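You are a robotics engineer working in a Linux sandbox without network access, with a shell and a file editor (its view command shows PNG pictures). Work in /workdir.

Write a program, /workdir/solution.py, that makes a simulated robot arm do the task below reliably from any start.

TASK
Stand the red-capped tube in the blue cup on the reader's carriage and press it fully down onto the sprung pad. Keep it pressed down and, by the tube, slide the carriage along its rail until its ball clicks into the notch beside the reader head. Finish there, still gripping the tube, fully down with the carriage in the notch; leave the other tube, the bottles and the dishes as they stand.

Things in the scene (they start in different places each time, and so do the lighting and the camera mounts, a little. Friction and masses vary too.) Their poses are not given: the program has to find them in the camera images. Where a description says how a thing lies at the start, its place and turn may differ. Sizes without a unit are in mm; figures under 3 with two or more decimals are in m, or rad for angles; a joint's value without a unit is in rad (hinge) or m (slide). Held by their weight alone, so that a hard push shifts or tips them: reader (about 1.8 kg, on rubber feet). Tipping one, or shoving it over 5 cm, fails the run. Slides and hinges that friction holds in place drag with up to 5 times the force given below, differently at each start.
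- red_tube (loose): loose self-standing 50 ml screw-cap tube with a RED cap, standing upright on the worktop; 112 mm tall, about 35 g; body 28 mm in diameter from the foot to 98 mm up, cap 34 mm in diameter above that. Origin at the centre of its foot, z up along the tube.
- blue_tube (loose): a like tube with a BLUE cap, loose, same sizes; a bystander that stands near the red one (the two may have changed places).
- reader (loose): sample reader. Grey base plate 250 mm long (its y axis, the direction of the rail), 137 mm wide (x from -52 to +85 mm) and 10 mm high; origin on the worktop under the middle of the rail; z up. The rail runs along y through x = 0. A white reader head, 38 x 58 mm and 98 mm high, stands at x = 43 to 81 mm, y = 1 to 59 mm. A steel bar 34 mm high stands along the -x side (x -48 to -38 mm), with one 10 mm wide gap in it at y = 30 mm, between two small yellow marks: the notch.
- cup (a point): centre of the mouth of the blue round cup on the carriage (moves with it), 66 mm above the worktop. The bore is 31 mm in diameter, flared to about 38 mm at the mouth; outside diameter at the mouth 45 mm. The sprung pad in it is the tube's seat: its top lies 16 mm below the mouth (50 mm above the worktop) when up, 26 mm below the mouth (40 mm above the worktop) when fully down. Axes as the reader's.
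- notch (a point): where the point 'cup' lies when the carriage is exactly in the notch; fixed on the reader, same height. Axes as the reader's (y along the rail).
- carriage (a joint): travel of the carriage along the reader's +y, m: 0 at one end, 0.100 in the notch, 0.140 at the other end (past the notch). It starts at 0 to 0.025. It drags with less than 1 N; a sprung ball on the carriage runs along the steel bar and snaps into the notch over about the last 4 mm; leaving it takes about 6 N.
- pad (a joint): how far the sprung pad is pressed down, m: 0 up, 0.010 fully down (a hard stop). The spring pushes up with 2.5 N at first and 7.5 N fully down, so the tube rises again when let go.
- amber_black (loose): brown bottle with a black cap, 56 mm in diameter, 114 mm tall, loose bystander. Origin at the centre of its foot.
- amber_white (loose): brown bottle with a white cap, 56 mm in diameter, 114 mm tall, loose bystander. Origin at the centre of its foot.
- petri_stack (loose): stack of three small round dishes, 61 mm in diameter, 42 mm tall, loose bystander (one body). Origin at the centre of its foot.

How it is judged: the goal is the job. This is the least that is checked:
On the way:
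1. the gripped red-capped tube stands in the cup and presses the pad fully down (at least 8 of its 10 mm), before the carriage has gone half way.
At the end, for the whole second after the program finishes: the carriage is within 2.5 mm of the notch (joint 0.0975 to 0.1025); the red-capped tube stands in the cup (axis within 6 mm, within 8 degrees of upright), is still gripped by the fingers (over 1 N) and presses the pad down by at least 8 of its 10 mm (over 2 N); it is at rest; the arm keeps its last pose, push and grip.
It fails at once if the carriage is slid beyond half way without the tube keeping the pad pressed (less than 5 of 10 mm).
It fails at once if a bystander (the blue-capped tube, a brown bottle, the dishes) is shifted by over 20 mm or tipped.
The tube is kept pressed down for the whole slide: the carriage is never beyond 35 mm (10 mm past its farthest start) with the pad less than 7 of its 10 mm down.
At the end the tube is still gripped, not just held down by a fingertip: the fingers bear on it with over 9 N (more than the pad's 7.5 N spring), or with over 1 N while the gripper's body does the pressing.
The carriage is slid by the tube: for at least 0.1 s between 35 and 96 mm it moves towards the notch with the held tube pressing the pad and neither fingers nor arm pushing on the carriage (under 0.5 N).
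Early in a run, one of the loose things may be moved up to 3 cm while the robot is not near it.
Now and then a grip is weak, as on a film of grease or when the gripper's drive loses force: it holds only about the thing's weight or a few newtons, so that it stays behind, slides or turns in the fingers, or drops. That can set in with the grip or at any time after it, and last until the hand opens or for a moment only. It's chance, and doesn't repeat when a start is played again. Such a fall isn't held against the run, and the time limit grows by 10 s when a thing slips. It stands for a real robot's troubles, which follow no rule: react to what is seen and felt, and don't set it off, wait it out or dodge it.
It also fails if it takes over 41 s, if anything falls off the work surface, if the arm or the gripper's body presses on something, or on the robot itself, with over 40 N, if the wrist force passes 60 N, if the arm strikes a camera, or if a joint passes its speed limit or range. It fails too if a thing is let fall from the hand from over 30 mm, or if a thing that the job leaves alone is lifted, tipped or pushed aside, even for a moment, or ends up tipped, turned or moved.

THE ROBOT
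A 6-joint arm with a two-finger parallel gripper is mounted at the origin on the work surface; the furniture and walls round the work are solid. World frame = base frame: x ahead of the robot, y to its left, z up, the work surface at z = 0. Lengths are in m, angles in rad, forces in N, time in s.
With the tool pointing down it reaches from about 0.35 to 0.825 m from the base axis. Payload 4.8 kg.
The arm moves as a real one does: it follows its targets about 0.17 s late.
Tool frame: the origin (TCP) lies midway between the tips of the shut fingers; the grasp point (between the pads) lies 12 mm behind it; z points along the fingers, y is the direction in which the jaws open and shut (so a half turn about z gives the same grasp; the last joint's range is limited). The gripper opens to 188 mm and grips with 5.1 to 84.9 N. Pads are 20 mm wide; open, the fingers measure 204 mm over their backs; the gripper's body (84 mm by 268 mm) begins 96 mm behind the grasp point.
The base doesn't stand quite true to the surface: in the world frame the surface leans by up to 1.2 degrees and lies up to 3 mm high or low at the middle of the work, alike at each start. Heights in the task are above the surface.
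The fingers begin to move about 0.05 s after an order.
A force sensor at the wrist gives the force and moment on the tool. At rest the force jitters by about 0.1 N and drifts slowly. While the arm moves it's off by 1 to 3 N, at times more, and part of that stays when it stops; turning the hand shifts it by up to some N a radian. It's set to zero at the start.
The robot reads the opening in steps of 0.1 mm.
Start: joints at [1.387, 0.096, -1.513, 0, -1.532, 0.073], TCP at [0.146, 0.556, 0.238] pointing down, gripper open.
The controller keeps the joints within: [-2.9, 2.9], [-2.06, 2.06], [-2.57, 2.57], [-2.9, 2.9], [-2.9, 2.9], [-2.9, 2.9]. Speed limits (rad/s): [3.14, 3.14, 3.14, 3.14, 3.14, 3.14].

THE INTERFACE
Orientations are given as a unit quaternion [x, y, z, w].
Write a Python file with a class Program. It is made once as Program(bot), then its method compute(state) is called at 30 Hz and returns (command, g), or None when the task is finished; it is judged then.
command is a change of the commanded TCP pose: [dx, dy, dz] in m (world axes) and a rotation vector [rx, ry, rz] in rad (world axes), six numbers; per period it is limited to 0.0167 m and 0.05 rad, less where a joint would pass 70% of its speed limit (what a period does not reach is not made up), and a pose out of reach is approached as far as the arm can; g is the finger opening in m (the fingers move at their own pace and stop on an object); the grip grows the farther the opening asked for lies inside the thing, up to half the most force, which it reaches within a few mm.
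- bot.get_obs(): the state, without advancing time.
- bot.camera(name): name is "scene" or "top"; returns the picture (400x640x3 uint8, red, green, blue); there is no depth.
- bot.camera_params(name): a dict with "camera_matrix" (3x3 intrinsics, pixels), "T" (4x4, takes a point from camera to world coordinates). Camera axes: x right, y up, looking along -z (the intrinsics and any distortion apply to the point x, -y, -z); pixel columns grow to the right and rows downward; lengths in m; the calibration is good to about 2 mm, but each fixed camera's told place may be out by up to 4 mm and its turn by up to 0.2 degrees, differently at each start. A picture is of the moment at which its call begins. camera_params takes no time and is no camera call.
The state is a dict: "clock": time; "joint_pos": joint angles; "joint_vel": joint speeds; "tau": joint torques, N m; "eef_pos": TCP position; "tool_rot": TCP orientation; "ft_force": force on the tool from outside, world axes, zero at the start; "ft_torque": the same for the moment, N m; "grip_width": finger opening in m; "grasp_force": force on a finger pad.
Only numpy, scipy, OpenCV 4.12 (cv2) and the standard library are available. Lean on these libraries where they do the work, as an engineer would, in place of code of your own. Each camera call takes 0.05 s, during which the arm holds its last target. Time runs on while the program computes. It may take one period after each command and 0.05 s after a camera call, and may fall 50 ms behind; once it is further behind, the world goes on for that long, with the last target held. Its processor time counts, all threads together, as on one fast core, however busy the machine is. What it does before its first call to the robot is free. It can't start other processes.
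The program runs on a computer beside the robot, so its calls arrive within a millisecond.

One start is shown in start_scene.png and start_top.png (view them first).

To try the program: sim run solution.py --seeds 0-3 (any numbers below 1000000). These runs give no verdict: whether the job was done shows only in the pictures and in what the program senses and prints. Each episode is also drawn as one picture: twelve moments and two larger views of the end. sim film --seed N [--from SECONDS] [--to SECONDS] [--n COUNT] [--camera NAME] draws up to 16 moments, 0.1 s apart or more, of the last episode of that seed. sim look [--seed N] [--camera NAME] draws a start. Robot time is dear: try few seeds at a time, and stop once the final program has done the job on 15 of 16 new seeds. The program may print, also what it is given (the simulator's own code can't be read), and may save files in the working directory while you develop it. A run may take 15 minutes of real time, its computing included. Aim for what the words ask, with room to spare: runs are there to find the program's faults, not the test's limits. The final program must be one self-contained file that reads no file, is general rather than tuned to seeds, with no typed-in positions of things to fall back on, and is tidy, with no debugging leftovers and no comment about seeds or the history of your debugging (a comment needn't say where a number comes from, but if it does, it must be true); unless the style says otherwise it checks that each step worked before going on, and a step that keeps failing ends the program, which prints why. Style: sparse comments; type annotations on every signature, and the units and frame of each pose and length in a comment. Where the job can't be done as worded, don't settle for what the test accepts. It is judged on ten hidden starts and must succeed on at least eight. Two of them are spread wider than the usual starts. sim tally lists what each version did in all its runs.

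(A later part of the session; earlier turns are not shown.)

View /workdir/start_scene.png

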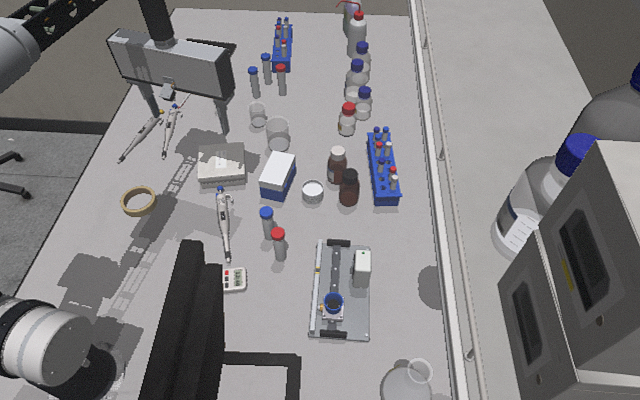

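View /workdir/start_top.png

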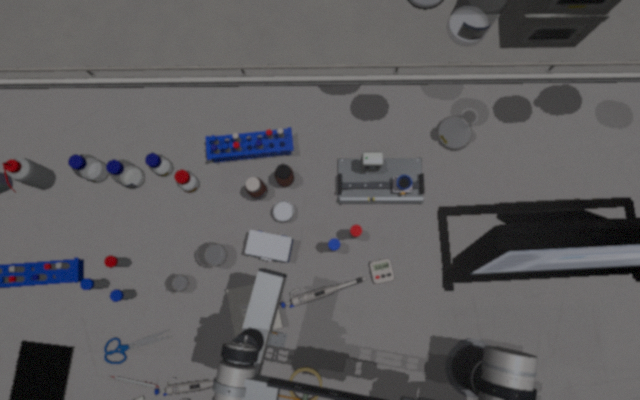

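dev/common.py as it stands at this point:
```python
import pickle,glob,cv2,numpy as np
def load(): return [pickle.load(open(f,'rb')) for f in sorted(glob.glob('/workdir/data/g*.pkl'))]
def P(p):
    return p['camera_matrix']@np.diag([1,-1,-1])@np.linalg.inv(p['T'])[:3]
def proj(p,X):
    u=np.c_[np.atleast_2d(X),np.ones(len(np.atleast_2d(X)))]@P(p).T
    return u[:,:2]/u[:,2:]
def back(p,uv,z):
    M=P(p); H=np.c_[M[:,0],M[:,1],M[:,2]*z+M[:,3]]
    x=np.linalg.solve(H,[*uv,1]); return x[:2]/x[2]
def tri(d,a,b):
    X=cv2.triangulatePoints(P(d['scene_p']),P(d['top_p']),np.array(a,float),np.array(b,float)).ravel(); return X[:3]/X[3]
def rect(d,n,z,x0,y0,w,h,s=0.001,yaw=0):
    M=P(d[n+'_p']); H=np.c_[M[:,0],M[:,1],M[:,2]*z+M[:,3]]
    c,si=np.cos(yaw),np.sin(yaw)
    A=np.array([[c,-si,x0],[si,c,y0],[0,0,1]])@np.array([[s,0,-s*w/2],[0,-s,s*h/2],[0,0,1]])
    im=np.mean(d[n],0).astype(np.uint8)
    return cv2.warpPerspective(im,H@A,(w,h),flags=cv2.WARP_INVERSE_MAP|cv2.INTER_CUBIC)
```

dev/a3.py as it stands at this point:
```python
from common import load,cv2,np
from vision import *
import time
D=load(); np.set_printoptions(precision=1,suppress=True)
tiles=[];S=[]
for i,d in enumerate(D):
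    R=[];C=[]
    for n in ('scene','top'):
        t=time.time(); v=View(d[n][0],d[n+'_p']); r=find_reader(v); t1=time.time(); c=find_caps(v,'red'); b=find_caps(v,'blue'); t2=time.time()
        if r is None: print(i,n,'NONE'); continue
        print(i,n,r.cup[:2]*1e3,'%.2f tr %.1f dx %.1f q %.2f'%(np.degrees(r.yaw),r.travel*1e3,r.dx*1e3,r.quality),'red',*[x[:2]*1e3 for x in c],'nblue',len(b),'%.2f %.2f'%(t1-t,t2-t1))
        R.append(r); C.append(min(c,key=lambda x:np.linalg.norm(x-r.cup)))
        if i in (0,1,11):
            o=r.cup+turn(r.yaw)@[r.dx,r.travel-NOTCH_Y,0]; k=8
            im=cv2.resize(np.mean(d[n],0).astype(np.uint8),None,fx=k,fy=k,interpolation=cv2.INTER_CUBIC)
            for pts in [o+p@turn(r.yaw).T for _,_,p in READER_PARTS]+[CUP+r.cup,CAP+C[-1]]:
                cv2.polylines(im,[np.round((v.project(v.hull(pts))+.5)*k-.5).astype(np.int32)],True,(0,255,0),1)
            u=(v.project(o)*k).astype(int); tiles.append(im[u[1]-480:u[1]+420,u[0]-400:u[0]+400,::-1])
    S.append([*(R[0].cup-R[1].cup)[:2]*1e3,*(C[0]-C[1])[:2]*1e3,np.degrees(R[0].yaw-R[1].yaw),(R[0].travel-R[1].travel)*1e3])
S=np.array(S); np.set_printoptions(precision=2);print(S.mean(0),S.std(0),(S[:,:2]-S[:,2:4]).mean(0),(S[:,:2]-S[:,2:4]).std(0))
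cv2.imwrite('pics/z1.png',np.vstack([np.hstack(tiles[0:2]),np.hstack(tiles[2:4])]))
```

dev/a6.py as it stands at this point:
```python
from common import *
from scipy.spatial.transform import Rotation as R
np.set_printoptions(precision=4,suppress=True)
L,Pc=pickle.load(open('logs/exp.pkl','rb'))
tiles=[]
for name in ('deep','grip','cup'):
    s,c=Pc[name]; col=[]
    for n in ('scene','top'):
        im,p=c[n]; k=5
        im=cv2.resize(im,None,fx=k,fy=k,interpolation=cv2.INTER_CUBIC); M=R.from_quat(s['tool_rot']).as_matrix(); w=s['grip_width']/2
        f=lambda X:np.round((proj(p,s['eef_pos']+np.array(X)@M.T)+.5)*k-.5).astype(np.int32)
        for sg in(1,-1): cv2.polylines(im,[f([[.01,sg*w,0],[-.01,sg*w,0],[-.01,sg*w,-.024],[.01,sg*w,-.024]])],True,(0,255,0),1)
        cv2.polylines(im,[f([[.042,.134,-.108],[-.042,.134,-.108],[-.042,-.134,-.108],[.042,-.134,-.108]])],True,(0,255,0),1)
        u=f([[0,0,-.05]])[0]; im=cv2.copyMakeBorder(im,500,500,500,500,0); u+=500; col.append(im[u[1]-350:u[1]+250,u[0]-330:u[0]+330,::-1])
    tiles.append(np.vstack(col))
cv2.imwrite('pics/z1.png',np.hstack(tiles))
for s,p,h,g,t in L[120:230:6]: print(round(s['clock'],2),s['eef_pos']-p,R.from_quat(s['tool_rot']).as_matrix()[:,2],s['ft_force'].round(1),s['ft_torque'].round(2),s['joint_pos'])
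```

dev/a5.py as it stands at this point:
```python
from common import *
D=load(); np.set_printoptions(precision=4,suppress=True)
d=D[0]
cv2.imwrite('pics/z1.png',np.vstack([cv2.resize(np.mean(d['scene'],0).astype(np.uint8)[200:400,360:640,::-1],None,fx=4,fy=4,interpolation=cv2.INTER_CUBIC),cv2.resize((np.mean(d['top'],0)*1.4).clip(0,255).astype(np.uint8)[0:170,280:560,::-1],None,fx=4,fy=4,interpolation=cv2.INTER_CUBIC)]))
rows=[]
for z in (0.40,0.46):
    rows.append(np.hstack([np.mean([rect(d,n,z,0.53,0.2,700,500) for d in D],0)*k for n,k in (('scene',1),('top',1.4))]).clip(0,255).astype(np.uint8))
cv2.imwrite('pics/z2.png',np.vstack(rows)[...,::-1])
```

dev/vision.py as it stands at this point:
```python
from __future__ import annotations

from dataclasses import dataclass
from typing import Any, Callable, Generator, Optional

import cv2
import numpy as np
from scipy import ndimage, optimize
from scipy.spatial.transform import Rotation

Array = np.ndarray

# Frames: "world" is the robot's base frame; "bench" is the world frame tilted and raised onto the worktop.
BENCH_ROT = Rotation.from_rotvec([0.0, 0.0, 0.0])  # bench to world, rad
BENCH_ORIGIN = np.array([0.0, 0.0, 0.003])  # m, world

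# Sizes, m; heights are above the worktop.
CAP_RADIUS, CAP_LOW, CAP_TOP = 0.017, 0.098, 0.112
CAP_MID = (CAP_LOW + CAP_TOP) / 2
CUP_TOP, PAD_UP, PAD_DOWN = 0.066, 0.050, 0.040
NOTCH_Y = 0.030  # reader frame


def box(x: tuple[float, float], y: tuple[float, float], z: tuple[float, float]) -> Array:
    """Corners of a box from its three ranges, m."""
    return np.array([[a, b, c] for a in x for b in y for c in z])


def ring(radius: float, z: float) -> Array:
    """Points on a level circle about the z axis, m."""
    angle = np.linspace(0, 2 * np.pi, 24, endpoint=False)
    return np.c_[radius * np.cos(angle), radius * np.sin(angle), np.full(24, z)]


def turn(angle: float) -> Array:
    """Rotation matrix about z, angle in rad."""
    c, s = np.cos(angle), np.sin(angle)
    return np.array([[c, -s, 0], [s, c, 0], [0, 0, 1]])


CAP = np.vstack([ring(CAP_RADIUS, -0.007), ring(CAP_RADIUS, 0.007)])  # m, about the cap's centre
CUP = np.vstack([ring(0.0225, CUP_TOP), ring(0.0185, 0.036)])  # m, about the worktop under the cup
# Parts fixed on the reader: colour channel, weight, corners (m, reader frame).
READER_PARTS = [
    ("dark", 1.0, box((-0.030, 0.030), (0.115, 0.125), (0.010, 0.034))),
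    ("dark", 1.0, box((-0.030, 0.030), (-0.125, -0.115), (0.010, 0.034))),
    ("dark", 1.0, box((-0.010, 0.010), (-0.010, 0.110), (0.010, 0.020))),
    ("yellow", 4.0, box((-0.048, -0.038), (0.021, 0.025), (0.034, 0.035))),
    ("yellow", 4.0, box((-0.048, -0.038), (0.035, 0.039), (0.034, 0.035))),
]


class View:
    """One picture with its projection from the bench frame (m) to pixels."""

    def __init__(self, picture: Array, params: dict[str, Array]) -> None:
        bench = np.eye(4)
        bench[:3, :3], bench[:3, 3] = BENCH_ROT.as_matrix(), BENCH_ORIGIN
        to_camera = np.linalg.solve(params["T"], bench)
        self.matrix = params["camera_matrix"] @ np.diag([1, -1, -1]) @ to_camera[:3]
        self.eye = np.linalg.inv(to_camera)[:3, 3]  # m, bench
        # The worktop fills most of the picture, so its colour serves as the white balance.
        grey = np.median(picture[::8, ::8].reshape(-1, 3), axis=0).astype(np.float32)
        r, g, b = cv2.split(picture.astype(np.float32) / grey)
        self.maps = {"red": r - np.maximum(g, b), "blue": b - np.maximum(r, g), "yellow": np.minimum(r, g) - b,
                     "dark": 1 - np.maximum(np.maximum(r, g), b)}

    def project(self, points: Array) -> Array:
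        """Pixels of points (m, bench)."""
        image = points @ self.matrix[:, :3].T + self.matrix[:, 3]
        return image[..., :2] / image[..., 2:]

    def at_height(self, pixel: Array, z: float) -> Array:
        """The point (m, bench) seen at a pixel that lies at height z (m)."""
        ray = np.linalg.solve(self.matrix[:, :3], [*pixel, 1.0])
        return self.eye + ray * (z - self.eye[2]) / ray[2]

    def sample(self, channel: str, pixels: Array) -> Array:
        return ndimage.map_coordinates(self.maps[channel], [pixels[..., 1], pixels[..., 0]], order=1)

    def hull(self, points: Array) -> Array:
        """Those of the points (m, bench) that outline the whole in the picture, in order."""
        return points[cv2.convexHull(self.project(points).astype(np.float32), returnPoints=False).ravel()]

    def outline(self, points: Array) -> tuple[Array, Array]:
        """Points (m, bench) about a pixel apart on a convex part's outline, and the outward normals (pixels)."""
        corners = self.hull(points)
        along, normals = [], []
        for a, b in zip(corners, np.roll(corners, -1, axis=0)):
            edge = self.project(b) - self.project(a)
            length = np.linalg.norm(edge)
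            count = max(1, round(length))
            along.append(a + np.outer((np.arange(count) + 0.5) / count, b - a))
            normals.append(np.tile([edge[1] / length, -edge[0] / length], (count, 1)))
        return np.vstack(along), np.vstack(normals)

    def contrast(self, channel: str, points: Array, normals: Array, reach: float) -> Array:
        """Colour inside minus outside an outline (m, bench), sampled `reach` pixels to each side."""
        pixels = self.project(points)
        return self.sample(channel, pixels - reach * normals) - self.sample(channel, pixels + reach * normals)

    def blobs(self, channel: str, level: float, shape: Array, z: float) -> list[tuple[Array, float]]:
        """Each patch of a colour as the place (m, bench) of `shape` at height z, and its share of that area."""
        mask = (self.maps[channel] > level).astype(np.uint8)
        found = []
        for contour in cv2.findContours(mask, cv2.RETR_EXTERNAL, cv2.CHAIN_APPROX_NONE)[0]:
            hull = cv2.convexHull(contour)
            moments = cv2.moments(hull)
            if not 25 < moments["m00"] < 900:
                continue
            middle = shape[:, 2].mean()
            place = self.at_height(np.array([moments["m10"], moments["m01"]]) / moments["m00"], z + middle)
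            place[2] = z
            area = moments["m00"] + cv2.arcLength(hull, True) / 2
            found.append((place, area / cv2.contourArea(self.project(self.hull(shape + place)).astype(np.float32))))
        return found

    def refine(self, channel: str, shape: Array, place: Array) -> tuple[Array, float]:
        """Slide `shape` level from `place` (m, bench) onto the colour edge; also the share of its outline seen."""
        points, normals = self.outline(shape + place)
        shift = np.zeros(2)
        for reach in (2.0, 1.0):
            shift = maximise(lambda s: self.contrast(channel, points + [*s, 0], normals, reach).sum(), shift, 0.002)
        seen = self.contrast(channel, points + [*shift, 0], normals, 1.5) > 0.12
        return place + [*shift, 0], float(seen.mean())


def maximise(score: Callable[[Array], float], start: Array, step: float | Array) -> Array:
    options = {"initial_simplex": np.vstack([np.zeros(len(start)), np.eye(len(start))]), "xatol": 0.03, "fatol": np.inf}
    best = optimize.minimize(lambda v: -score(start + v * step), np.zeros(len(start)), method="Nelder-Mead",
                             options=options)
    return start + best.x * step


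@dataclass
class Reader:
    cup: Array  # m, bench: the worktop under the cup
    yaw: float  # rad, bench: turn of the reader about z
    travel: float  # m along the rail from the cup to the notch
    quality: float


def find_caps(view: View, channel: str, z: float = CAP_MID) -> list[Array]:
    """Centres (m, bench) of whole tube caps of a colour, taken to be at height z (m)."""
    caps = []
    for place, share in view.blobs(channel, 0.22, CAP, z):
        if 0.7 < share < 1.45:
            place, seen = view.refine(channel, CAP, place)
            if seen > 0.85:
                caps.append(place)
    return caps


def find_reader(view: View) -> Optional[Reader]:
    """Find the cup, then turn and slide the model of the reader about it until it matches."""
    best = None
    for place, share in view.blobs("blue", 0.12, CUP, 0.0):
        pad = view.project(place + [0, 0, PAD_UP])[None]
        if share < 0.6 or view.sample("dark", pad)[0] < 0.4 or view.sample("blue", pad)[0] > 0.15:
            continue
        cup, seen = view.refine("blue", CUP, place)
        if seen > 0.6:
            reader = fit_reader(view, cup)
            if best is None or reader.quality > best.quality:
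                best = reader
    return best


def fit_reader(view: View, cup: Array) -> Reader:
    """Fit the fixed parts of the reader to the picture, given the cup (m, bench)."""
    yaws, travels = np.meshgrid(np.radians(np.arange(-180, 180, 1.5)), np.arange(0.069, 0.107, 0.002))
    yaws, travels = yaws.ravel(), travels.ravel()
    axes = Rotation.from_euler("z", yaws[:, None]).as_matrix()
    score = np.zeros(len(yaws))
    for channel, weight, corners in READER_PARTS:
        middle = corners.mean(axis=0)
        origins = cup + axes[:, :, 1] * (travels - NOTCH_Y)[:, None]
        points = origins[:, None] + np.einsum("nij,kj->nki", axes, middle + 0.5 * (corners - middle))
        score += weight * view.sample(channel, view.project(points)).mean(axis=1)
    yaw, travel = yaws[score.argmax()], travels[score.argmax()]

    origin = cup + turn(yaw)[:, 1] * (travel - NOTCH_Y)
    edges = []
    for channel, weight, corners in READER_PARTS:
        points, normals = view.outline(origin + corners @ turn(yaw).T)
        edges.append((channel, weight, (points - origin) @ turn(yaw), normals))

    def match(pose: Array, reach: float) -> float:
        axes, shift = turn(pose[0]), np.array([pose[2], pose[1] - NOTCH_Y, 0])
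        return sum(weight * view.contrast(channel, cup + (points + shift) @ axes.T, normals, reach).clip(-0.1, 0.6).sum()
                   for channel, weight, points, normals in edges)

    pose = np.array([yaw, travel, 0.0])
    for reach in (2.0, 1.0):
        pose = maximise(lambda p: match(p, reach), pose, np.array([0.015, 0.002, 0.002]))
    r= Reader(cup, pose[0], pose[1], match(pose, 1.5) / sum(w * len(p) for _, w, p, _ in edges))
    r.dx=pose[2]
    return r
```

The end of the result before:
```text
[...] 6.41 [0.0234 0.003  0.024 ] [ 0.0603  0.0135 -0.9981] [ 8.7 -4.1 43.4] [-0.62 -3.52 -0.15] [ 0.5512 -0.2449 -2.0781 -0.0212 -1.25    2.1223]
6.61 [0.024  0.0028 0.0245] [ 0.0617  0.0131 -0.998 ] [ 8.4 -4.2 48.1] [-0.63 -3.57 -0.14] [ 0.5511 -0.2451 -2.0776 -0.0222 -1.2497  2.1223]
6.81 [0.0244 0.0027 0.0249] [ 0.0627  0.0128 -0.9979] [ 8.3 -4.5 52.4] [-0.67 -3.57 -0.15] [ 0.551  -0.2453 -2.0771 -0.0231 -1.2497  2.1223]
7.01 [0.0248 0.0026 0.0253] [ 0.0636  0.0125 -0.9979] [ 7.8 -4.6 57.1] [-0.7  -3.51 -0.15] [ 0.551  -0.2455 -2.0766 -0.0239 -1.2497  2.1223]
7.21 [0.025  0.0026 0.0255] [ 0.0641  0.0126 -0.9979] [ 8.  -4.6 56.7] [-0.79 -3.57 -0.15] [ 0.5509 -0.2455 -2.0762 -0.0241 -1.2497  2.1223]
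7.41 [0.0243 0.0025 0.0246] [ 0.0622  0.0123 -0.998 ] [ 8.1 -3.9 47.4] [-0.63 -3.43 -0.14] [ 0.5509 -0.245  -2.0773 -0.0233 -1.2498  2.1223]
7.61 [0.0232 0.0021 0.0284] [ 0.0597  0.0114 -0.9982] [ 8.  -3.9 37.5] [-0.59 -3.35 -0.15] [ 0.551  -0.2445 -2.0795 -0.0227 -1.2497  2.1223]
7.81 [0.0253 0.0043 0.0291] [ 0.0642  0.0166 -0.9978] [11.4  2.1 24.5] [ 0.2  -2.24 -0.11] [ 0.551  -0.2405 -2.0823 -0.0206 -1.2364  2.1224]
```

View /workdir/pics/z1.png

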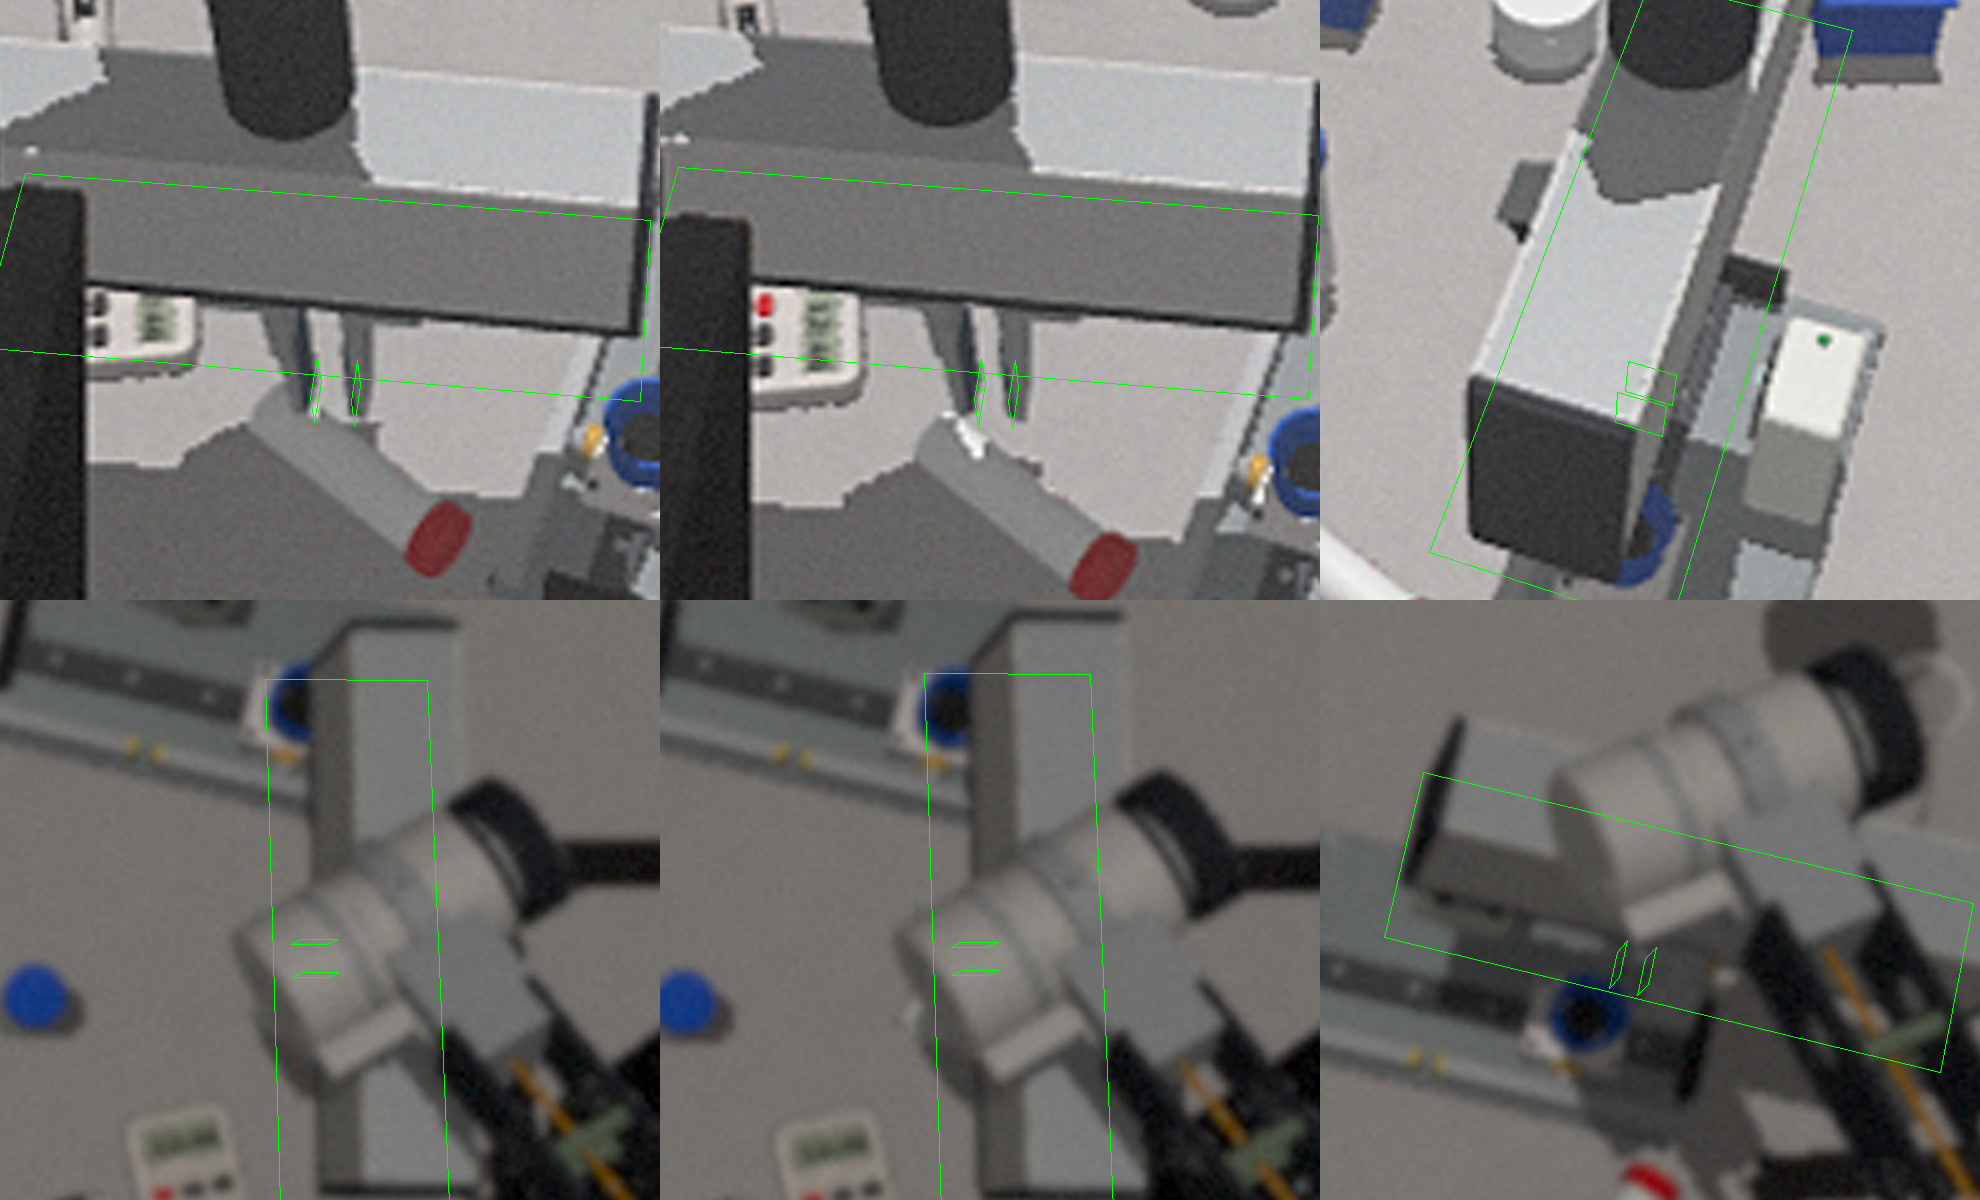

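```bash
cd /workdir; sim film --seed 0 --from 0.5 --to 3.5 --n 16 --camera top; python3 - <<'E'
import cv2,numpy as np,glob,os
f=max(glob.glob('pics/part*'),key=os.path.getmtime); im=cv2.imread(f); print(f,im.shape)
E
```

```text
picture: /workdir/pics/part_1_0.png
pics/part_1_0.png (900, 1200, 3)
```

View /workdir/pics/part_1_0.png

```bash
cd /workdir; python3 - <<'E'
import cv2,numpy as np
im=cv2.imread('pics/part_1_0.png').astype(int)
for i in range(16):
    t=im[i//4*225:i//4*225+225,i%4*300:i%4*300+300]; m=(t[...,2]-t[...,:2].max(2)>45); m[:,:160]=0
    print(round(0.5+.2*i,1),np.argwhere(m).mean(0).round(2) if m.any() else None,m.sum())
E
```

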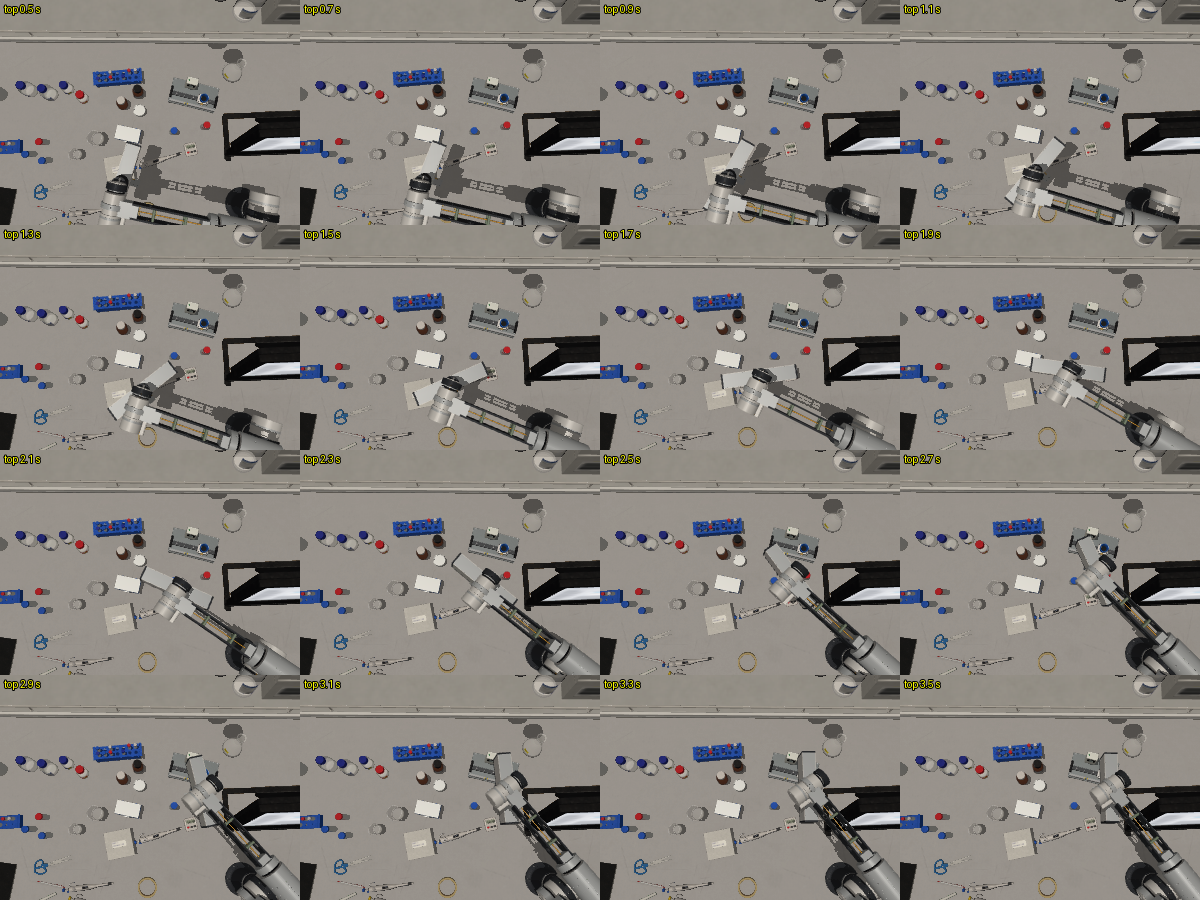

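```text
0.5 [149.61 198.34] 62
0.7 [148.08 199.  ] 61
0.9 [147.34 199.9 ] 61
1.1 [151.85 199.25] 67
1.3 [148.58 201.15] 65
1.5 [144.23 203.63] 60
1.7 [142.8 204. ] 59
1.9 [140.14 208.64] 56
2.1 [139.04 209.86] 57
2.3 [134.94 210.66] 53
2.5 [146.08 215.14] 37
2.7 [161.54 229.27] 37
2.9 [156.4  227.12] 25
3.1 [154.8 230. ] 25
3.3 [153.96 231.96] 26
3.5 [153.6  231.76] 25
```

```bash
cd /workdir; sim film --seed 0 --from 1.3 --to 4.3 --n 16 --camera scene; python3 - <<'E'
import cv2,numpy as np
im=cv2.imread('pics/part_2_0.png').astype(int); T=[]
for i in range(16):
    t=im[i//4*225:i//4*225+225,i%4*300:i%4*300+300][115:185,110:190]; m=(t[...,2]-t[...,:2].max(2)>45)
    print(round(1.3+.2*i,1),np.argwhere(m).mean(0).round(2) if m.any() else None,m.sum()); T.append(cv2.resize(t.astype(np.uint8),None,fx=4,fy=4,interpolation=cv2.INTER_CUBIC))
cv2.imwrite('pics/z1.png',np.vstack([np.hstack(T[i:i+4]) for i in range(0,16,4)]))
E
```

View /workdir/pics/z1.png

```text
picture: /workdir/pics/part_2_0.png
1.3 [38.83 22.17] 64
1.5 [38.83 22.17] 64
1.7 [38.83 22.17] 64
1.9 [38.83 22.17] 64
2.1 [38.83 22.17] 64
2.3 [38.83 22.17] 64
2.5 [38.83 22.17] 64
2.7 [38.92 22.33] 61
2.9 [38.95 22.27] 60
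3.1 [38.95 22.27] 60
3.3 [38.95 22.27] 60
3.5 [36.28 24.98] 57
3.7 [36.2  25.17] 60
3.9 [36.4  24.36] 47
4.1 [36.32 24.34] 47
4.3 [36.36 25.21] 47
```

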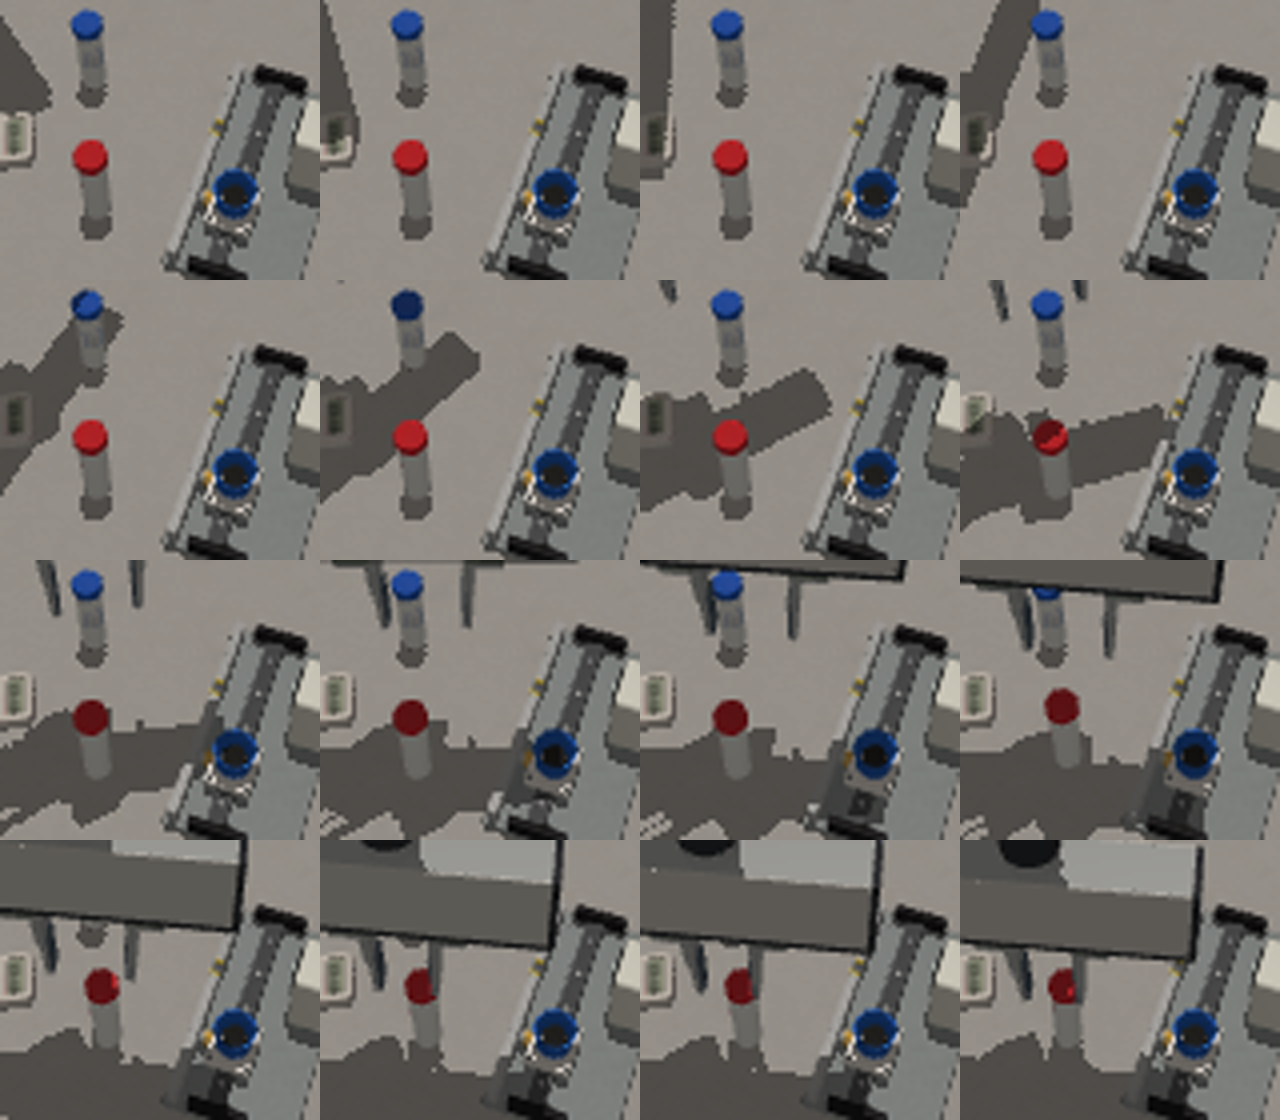

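```bash
cd /workdir; cat > dev/a7.py <<'E'
from common import load,cv2,np,pickle,proj
import vision as V
from vision import *
D=load(); np.set_printoptions(precision=2,suppress=True)
items=[]
for d in D:
    for n in ('scene','top'):
        v=View(np.mean(d[n],0),d[n+'_p']); r=find_reader(v)
        if n=='scene': sc=(v,r)
        else:
            items.append([v,np.r_[(r.cup+turn(r.yaw)@[r.dx,r.travel-NOTCH_Y,0])[:2],r.yaw]])
            items.append([sc[0],np.r_[(sc[1].cup+turn(r.yaw)@[0,sc[1].travel-NOTCH_Y,0])[:2],r.yaw]])
def parts(m):
    m=m/1e3
    return [("dark",1,box((m[0],m[1]),(m[2],m[3]),(.01,m[4]))),("dark",1,box((m[0],m[1]),(-m[3],-m[2]),(.01,m[4]))),
      ("dark",1,box((-m[5],m[5]),(0.0,.11),(.01,m[6]))),("yellow",3,box((-.048,-.038),(.03-m[7]-.002,.03-m[7]+.002),(.034,.035))),("yellow",3,box((-.048,-.038),(.03+m[7]-.002,.03+m[7]+.002),(.034,.035)))]
def edges(v,pose,m):
    o=np.r_[pose[:2],0];A=turn(pose[2]);E=[]
    for c,w,p in parts(m):
        pts,nr=v.outline(o+p@A.T);E.append((c,w,(pts-o)@A,nr))
    return E
def sc(v,pose,E,reach=1.):
    o=np.r_[pose[:2],0];A=turn(pose[2]); return sum(w*v.contrast(c,o+p@A.T,n,reach).clip(-.1,.6).mean()*(30 if c=='yellow' else 100) /(2 if c=='yellow' else 1) for c,w,p,n in E)
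m=np.array([-27,31,116,124,32,10,20,7.])
for it in range(3):
    for I in items:
        E=edges(I[0],I[1],m)
        for reach in(2,1): I[1]=maximise(lambda p:sc(I[0],p,E,reach),I[1],np.array([.002,.002,.01]))
    for k in range(len(m)):
        c=np.array([-2,-1,-.5,0,.5,1,2.]); s=[sum(sc(v,p,edges(v,p,m+x*np.eye(8)[k])) for v,p in items) for x in c]; m[k]+=c[np.argmax(s)]
    dy=np.degrees([items[i][1][2]-items[i+1][1][2] for i in range(0,32,2)])
    print(m,dy.mean(),dy.std())
out=[]
for z in (0.02,0.034):
  for k in (1,0):
    acc=[]
    for v,p in items[k::2]:
        gx,gy=np.meshgrid(np.arange(-.07,.1,.0004),np.arange(.14,-.14,-.0004)); X=np.stack([gx,gy,gx*0+z],-1)@turn(p[2]).T+[p[0],p[1],0]
        acc.append(1-v.sample('dark',v.project(X)))
    out.append(np.mean(acc,0)*170)
cv2.imwrite('pics/z1.png',np.hstack(out).clip(0,255).astype(np.uint8))
L,Pc=pickle.load(open('logs/exp.pkl','rb')); s,c=Pc['deep']
from scipy.spatial.transform import Rotation as R
M=R.from_quat(s['tool_rot']).as_matrix(); p=c['scene'][1]
u=(proj(p,s['eef_pos']+M@[0,0,-.05])[0]+.5)*5-.5
for X in ([.025,-.1,-.108],[.03,-.1,-.108],[.025,-.1,-.115],[.03,-.1,-.12],[.028,-.1,-.19],[.028,-.1,-.21],[.028,-.1,-.23],[-.028,-.1,-.21]): print(X,(proj(p,s['eef_pos']+M@X)[0]+.5)*5-.5-u+[330,350])
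T=[]
for d in D:
    im=d['top'][0].astype(np.float32); im/=np.median(im[::8,::8].reshape(-1,3),0); im=cv2.GaussianBlur(im,(0,0),1)
    r,g,b=cv2.split(im); T.append((((r-np.maximum(g,b))/(im.max(2)+.15))[140:300,220:420]*600).clip(0,255))
cv2.imwrite('pics/z2.png',cv2.resize(np.vstack([np.hstack(T[i:i+4]) for i in range(0,16,4)]).astype(np.uint8),None,fx=1.5,fy=1.5))
E
python3 dev/a7.py
```

View /workdir/pics/z1.png

View /workdir/pics/z2.png

```text
[-26.   32.  115.5 124.5  31.5  10.5  18.    7.5] -0.04293672947590131 0.18592909529144108
[-25.5  32.5 115.5 124.5  31.5  10.5  16.    7.5] -0.10902504570184046 0.22080732425485589
[-25.5  33.  115.5 124.5  31.5  10.5  16.    7.5] -0.09600357058016301 0.19637557836462793
[0.025, -0.1, -0.108] [557.8  355.59]
[0.03, -0.1, -0.108] [556.85 366.74]
[0.025, -0.1, -0.115] [558.04 347.15]
[0.03, -0.1, -0.12] [557.26 352.27]
[0.028, -0.1, -0.19] [560.24 256.37]
[0.028, -0.1, -0.21] [561.05 227.88]
[0.028, -0.1, -0.23] [561.89 198.22]
[-0.028, -0.1, -0.21] [572.05 101.76]
```

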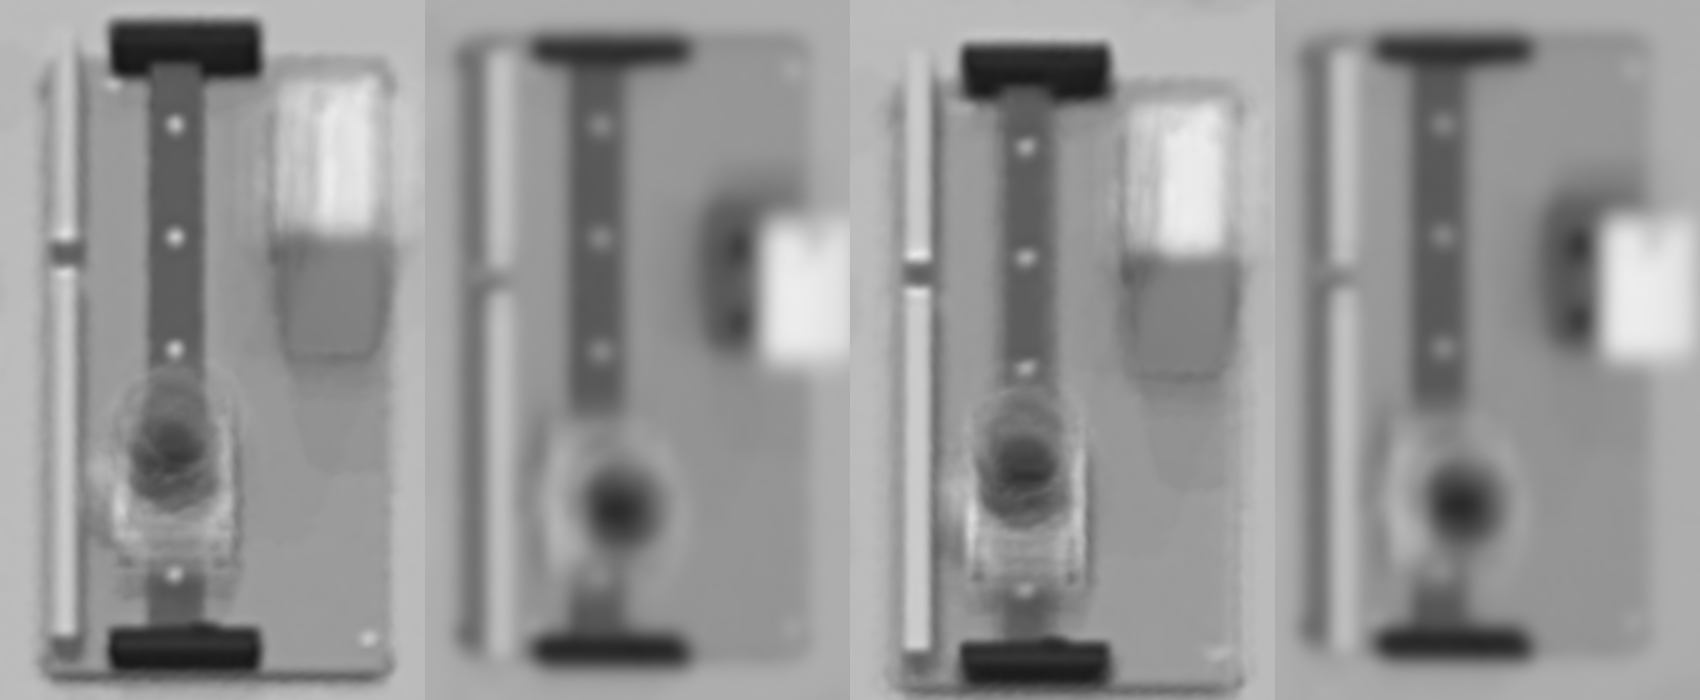

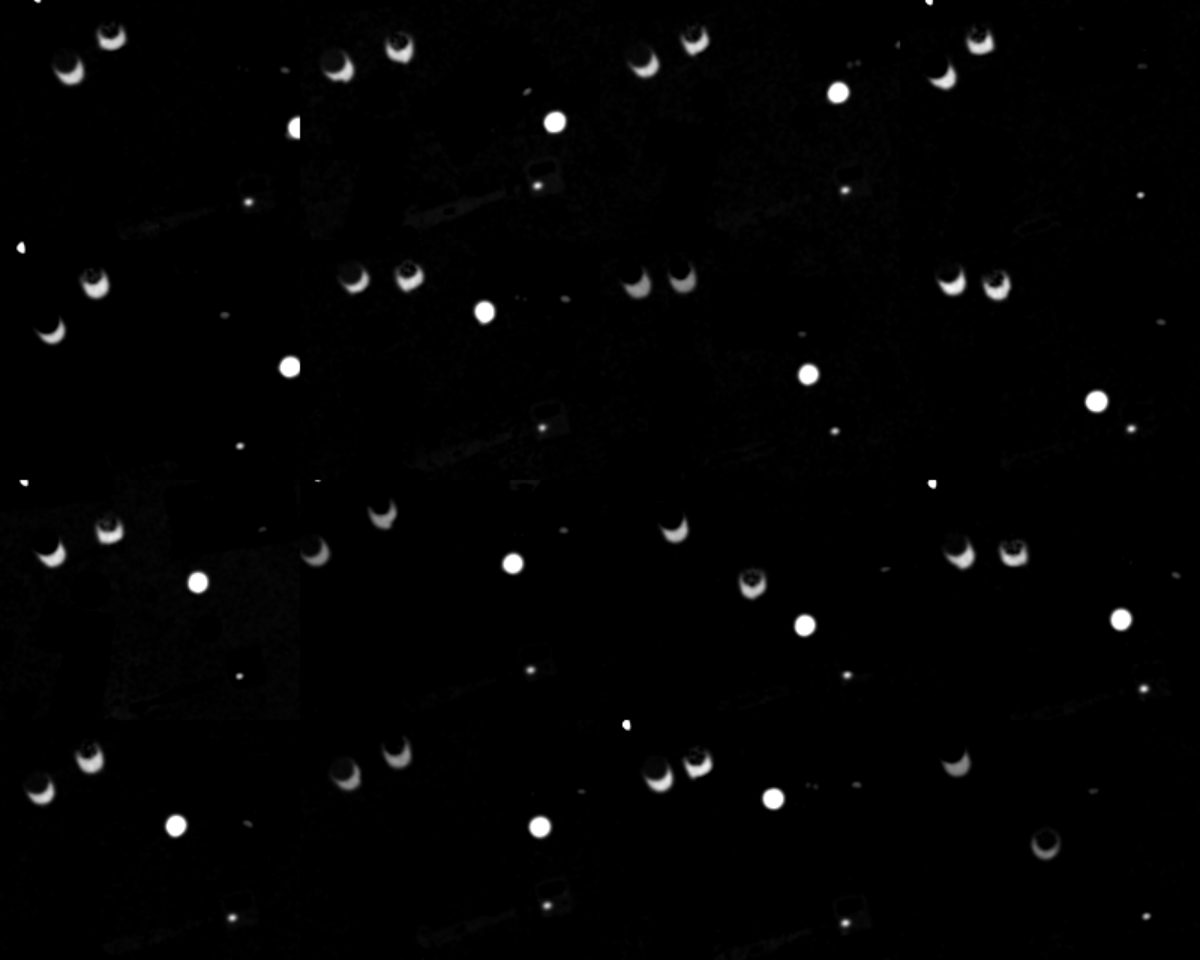

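```bash
cd /workdir; python3 - <<'E'
s=open('dev/vision.py').read()
s=s.replace('''box((-0.030, 0.030), (0.115, 0.125), (0.010, 0.034))''','''box((-0.026, 0.033), (0.1155, 0.1245), (0.010, 0.032))''')
s=s.replace('''box((-0.030, 0.030), (-0.125, -0.115), (0.010, 0.034))''','''box((-0.026, 0.033), (-0.1245, -0.1155), (0.010, 0.032))''')
s=s.replace('''box((-0.010, 0.010), (-0.010, 0.110), (0.010, 0.020))''','''box((-0.0105, 0.0105), (0.0, 0.110), (0.010, 0.016))''')
s=s.replace("(0.021, 0.025)","(0.0205, 0.0245)").replace("(0.035, 0.039)","(0.0355, 0.0395)")
s=s.replace('''        self.maps = {"red": r - np.maximum(g, b), "blue": b - np.maximum(r, g), "yellow": np.minimum(r, g) - b,
                     "dark": 1 - np.maximum(np.maximum(r, g), b)}''','''        light = np.maximum(np.maximum(r, g), b)
        self.maps = {"red": (r - np.maximum(g, b)) / (light + 0.3), "blue": (b - np.maximum(r, g)) / (light + 0.3),
                     "yellow": np.minimum(r, g) - b, "dark": 1 - light}''')
s=s.replace('''    def __init__(self, picture: Array, params: dict[str, Array]) -> None:
        bench = np.eye(4)
        bench[:3, :3], bench[:3, 3] = BENCH_ROT.as_matrix(), BENCH_ORIGIN''','''    def __init__(self, picture: Array, params: dict[str, Array], shift: Array) -> None:
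        """`shift` (m, bench) corrects the camera's told place."""
        bench = np.eye(4)
        bench[:3, :3], bench[:3, 3] = BENCH_ROT.as_matrix(), BENCH_ORIGIN - shift''')
s=s.replace("view.blobs(channel, 0.22, CAP, z)","view.blobs(channel, 0.2, CAP, z)")
s=s[:s.index("    r= Reader(")]+'''    return Reader(cup, pose[0], pose[1], match(pose, 1.5) / sum(w * len(p) for _, w, p, _ in edges))


def find_bottles(view: View) -> list[Array]:
    """Feet (m, bench) of the brown bottles, which show from above as reddish rings wider than a cap."""
    mask = (cv2.GaussianBlur(view.maps["red"], (0, 0), 1) > 0.06).astype(np.uint8)
    bottles = []
    for contour in cv2.findContours(mask, cv2.RETR_EXTERNAL, cv2.CHAIN_APPROX_NONE)[0]:
        (u, v), radius = cv2.minEnclosingCircle(contour)
        middle = view.at_height(np.array([u, v]), 0.05)
        wide = np.linalg.norm(view.at_height(np.array([u + radius, v]), 0.05) - middle) > 0.02
        if wide and view.sample("red", np.array([[u, v]]))[0] < 0.25:
            bottles.append(middle * [1, 1, 0])
    return bottles
'''
open('dev/vision.py','w').write(s)
E
cat > dev/a3.py <<'E'
from common import load,cv2,np
from vision import *
import time
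D=load(); np.set_printoptions(precision=1,suppress=True)
S=[]
for i,d in enumerate(D):
    R=[];C=[]
    for n in ('scene','top'):
        v=View(d[n][0],d[n+'_p'],np.zeros(3)); r=find_reader(v); c=find_caps(v,'red'); b=find_caps(v,'blue')
        if r is None: print(i,n,'NONE'); continue
        near=lambda L:[x[:2]*1e3 for x in L if x[1]<.72]
        print(i,n,r.cup[:2]*1e3,'%.2f tr %.1f q %.2f'%(np.degrees(r.yaw),r.travel*1e3,r.quality),'red',*near(c),'blue',*near(b),'bot',*(near(find_bottles(v)) if n=='top' else []))
        R.append(r); C.append(min(c,key=lambda x:np.linalg.norm(x-r.cup)))
    S.append([*(R[0].cup-R[1].cup)[:2]*1e3,*(C[0]-C[1])[:2]*1e3,np.degrees(R[0].yaw-R[1].yaw),(R[0].travel-R[1].travel)*1e3])
S=np.array(S); np.set_printoptions(precision=2);print(S.mean(0),S.std(0),(S[:,:2]-S[:,2:4]).mean(0),(S[:,:2]-S[:,2:4]).std(0))
E
python3 dev/a3.py
```

```text
0 scene [524.4 189.4] -14.06 tr 80.0 q 0.42 red [380.7 190. ] blue [353.  349.5] bot
0 top [529.9 183.8] -14.36 tr 80.5 q 0.34 red [385.6 185.5] blue [358.3 344.3] bot [-48.2 365.7] [-29.5 484.1] [495.9 600.7] [561.9 523.7]
1 scene [453.4 296. ] 37.83 tr 91.8 q 0.44 red [365.1 242.5] blue [411.  185.2] bot
1 top [447.9 300.9] 37.83 tr 91.7 q 0.32 red [360.9 246.3] blue [406.8 189.1] bot [-85.  266.1] [-63.4 383.4] [-39.3 498.2] [ -1.6 467. ] [472.7 634.8] [508.3 521.3]
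2 scene [558.1 155.2] 13.22 tr 97.3 q 0.44 red [427.4 280.9] blue [381.9 342.9] bot
2 top [559.4 150.8] 13.07 tr 99.2 q 0.34 red [427.6 278.7] blue [381.4 342. ] bot [-81.  263.5] [-56.5 378.2] [-33.2 493.6] [494.6 637.5] [537.9 539.2]
3 scene [531.5 252.5] -0.07 tr 98.2 q 0.43 red [478.3 132.8] blue [416.9 302.9] bot
3 top [530.  251.8] -0.32 tr 99.4 q 0.31 red [475.2 132.2] blue [414.7 303.4] bot [-62.1 266. ] [-36.9 379.3] [-15.4 494.6] [482.  636.7] [546.4 566.3]
4 scene [521.7 279.5] -9.54 tr 84.8 q 0.43 red [385. 180.] blue [342.7 353.8] bot
4 top [520.1 279. ] -9.99 tr 85.0 q 0.34 red [383.6 181.3] blue [342.2 355.6] bot [-59.2 415.5] [-42.8 496.1] [471.  609.7] [556.7 526.2]
5 scene [522.6 207.7] -14.29 tr 85.0 q 0.44 red [463.  376.4] blue [380.2 253.9] bot
5 top [528.2 202.1] -14.56 tr 86.2 q 0.29 red [467.6 372.8] blue [384.6 250.6] bot [-64.3 265.5] [-41.8 378.9] [-20.4 494.2] [546.2 614.7] [548.5 511.2]
6 scene [464.6 331.3] 0.48 tr 75.0 q 0.39 red [352.7 324.1] blue [369.8 193.9] bot
6 top [464.1 327.6] 0.58 tr 75.3 q 0.29 red [352.4 321.4] blue [370.1 190. ] bot [-68.  274.9] [-46.1 389.6] [-22.9 504.9] [523.5 644.8] [535.6 558. ]
7 scene [476.4 197.2] -13.64 tr 92.3 q 0.45 red [300.2 336.7] blue [366.9 207.2] bot
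7 top [480.5 195.4] -13.52 tr 93.4 q 0.35 red [302.5 337.2] blue [369.6 206.4] bot [-87.3 249.8] [-63.1 366.9] [-40.2 482.6] [522.8 511.9] [532.3 594.7]
8 scene [564.8 211.1] 7.30 tr 77.6 q 0.41 red [424.3 343.5] blue [340.9 328.3] bot
8 top [561.9 207.3] 7.12 tr 79.9 q 0.30 red [419.7 342.7] blue [335.7 328. ] bot [-63.5 253.9] [-40.9 370.3] [-17.1 484.3] [490.5 612.3] [531.3 502.6]
9 scene [549.4 190.2] -7.29 tr 87.2 q 0.40 red [446.6 305.1] blue [374.1 312.1] bot
9 top [549.1 186.5] -7.10 tr 87.6 q 0.31 red [445.9 301.4] blue [373.4 309.6] bot [-68.2 266.5] [-46.4 382. ] [-23.4 495. ] [484.3 670.3] [557.1 540.9]
10 scene [478.1 200.5] 14.11 tr 81.8 q 0.44 red [334.8 355.7] blue [350.1 263. ] bot
10 top [485.3 195.9] 13.99 tr 83.4 q 0.35 red [342.3 352.5] blue [356.9 259.6] bot [-61.3 483.5] [-49.8 270.2] [-27.  384.9] [ -5.4 500.5] [424.7 446.9] [531.4 595.6]
11 scene [484.2 188.6] -26.73 tr 96.2 q 0.43 red [367.  314.8] blue [417.9 281. ] bot
11 top [483.8 186.8] -27.10 tr 96.7 q 0.30 red [366.3 314.1] blue [417.5 279.7] bot [-49.9 375.7] [-28.6 490.8] [495.3 507.6] [491.  607.4]
12 scene [457.6 223.9] -27.06 tr 90.7 q 0.49 red [416.3 377.9] blue [372.1 263.4] bot
12 top [455.9 227.7] -27.04 tr 91.3 q 0.36 red [414.2 382.6] blue [370.6 266.7] bot [-66.5 274. ] [-43.5 388.7] [-20.3 502.7] [482.  638.6] [548.1 548. ]
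13 scene [490.6 191.5] -8.80 tr 98.0 q 0.47 red [389.5 285.7] blue [370.7 359.7] bot
13 top [494.5 188.9] -8.80 tr 98.3 q 0.31 red [392.6 283.5] blue [373.6 358.1] bot [-81.  273.5] [-57.6 389.3] [-36.6 505.8] [  2.5 463.8] [501.3 633.4] [543.  538.3]
14 scene [537.7 230.5] -10.98 tr 83.7 q 0.39 red [471.8 397.2] blue [348.1 222.8] bot
14 top [538.9 230.8] -10.73 tr 84.5 q 0.32 red [472.5 398.7] blue [347.9 223.9] bot [-66.1 282.1] [-46.5 389.4] [-22.8 505.1] [527.4 609.4] [551.4 535.5]
15 scene [514.6 362.8] 9.07 tr 86.0 q 0.43 red [459.5 136.2] blue [392.2 358.9] bot
15 top [513.4 364.9] 9.10 tr 86.2 q 0.25 red [459.7 137.3] blue [391.1 360.6] bot [-68.1 273.3] [-44.1 391.5] [-22.4 508.1] [380.8 453.2] [539.3 618.7]
[-0.82  1.72 -0.42  0.72  0.09 -0.79] [3.41 3.12 3.26 2.6  0.2  0.67] [-0.4   1.01] [0.92 1.14]
```

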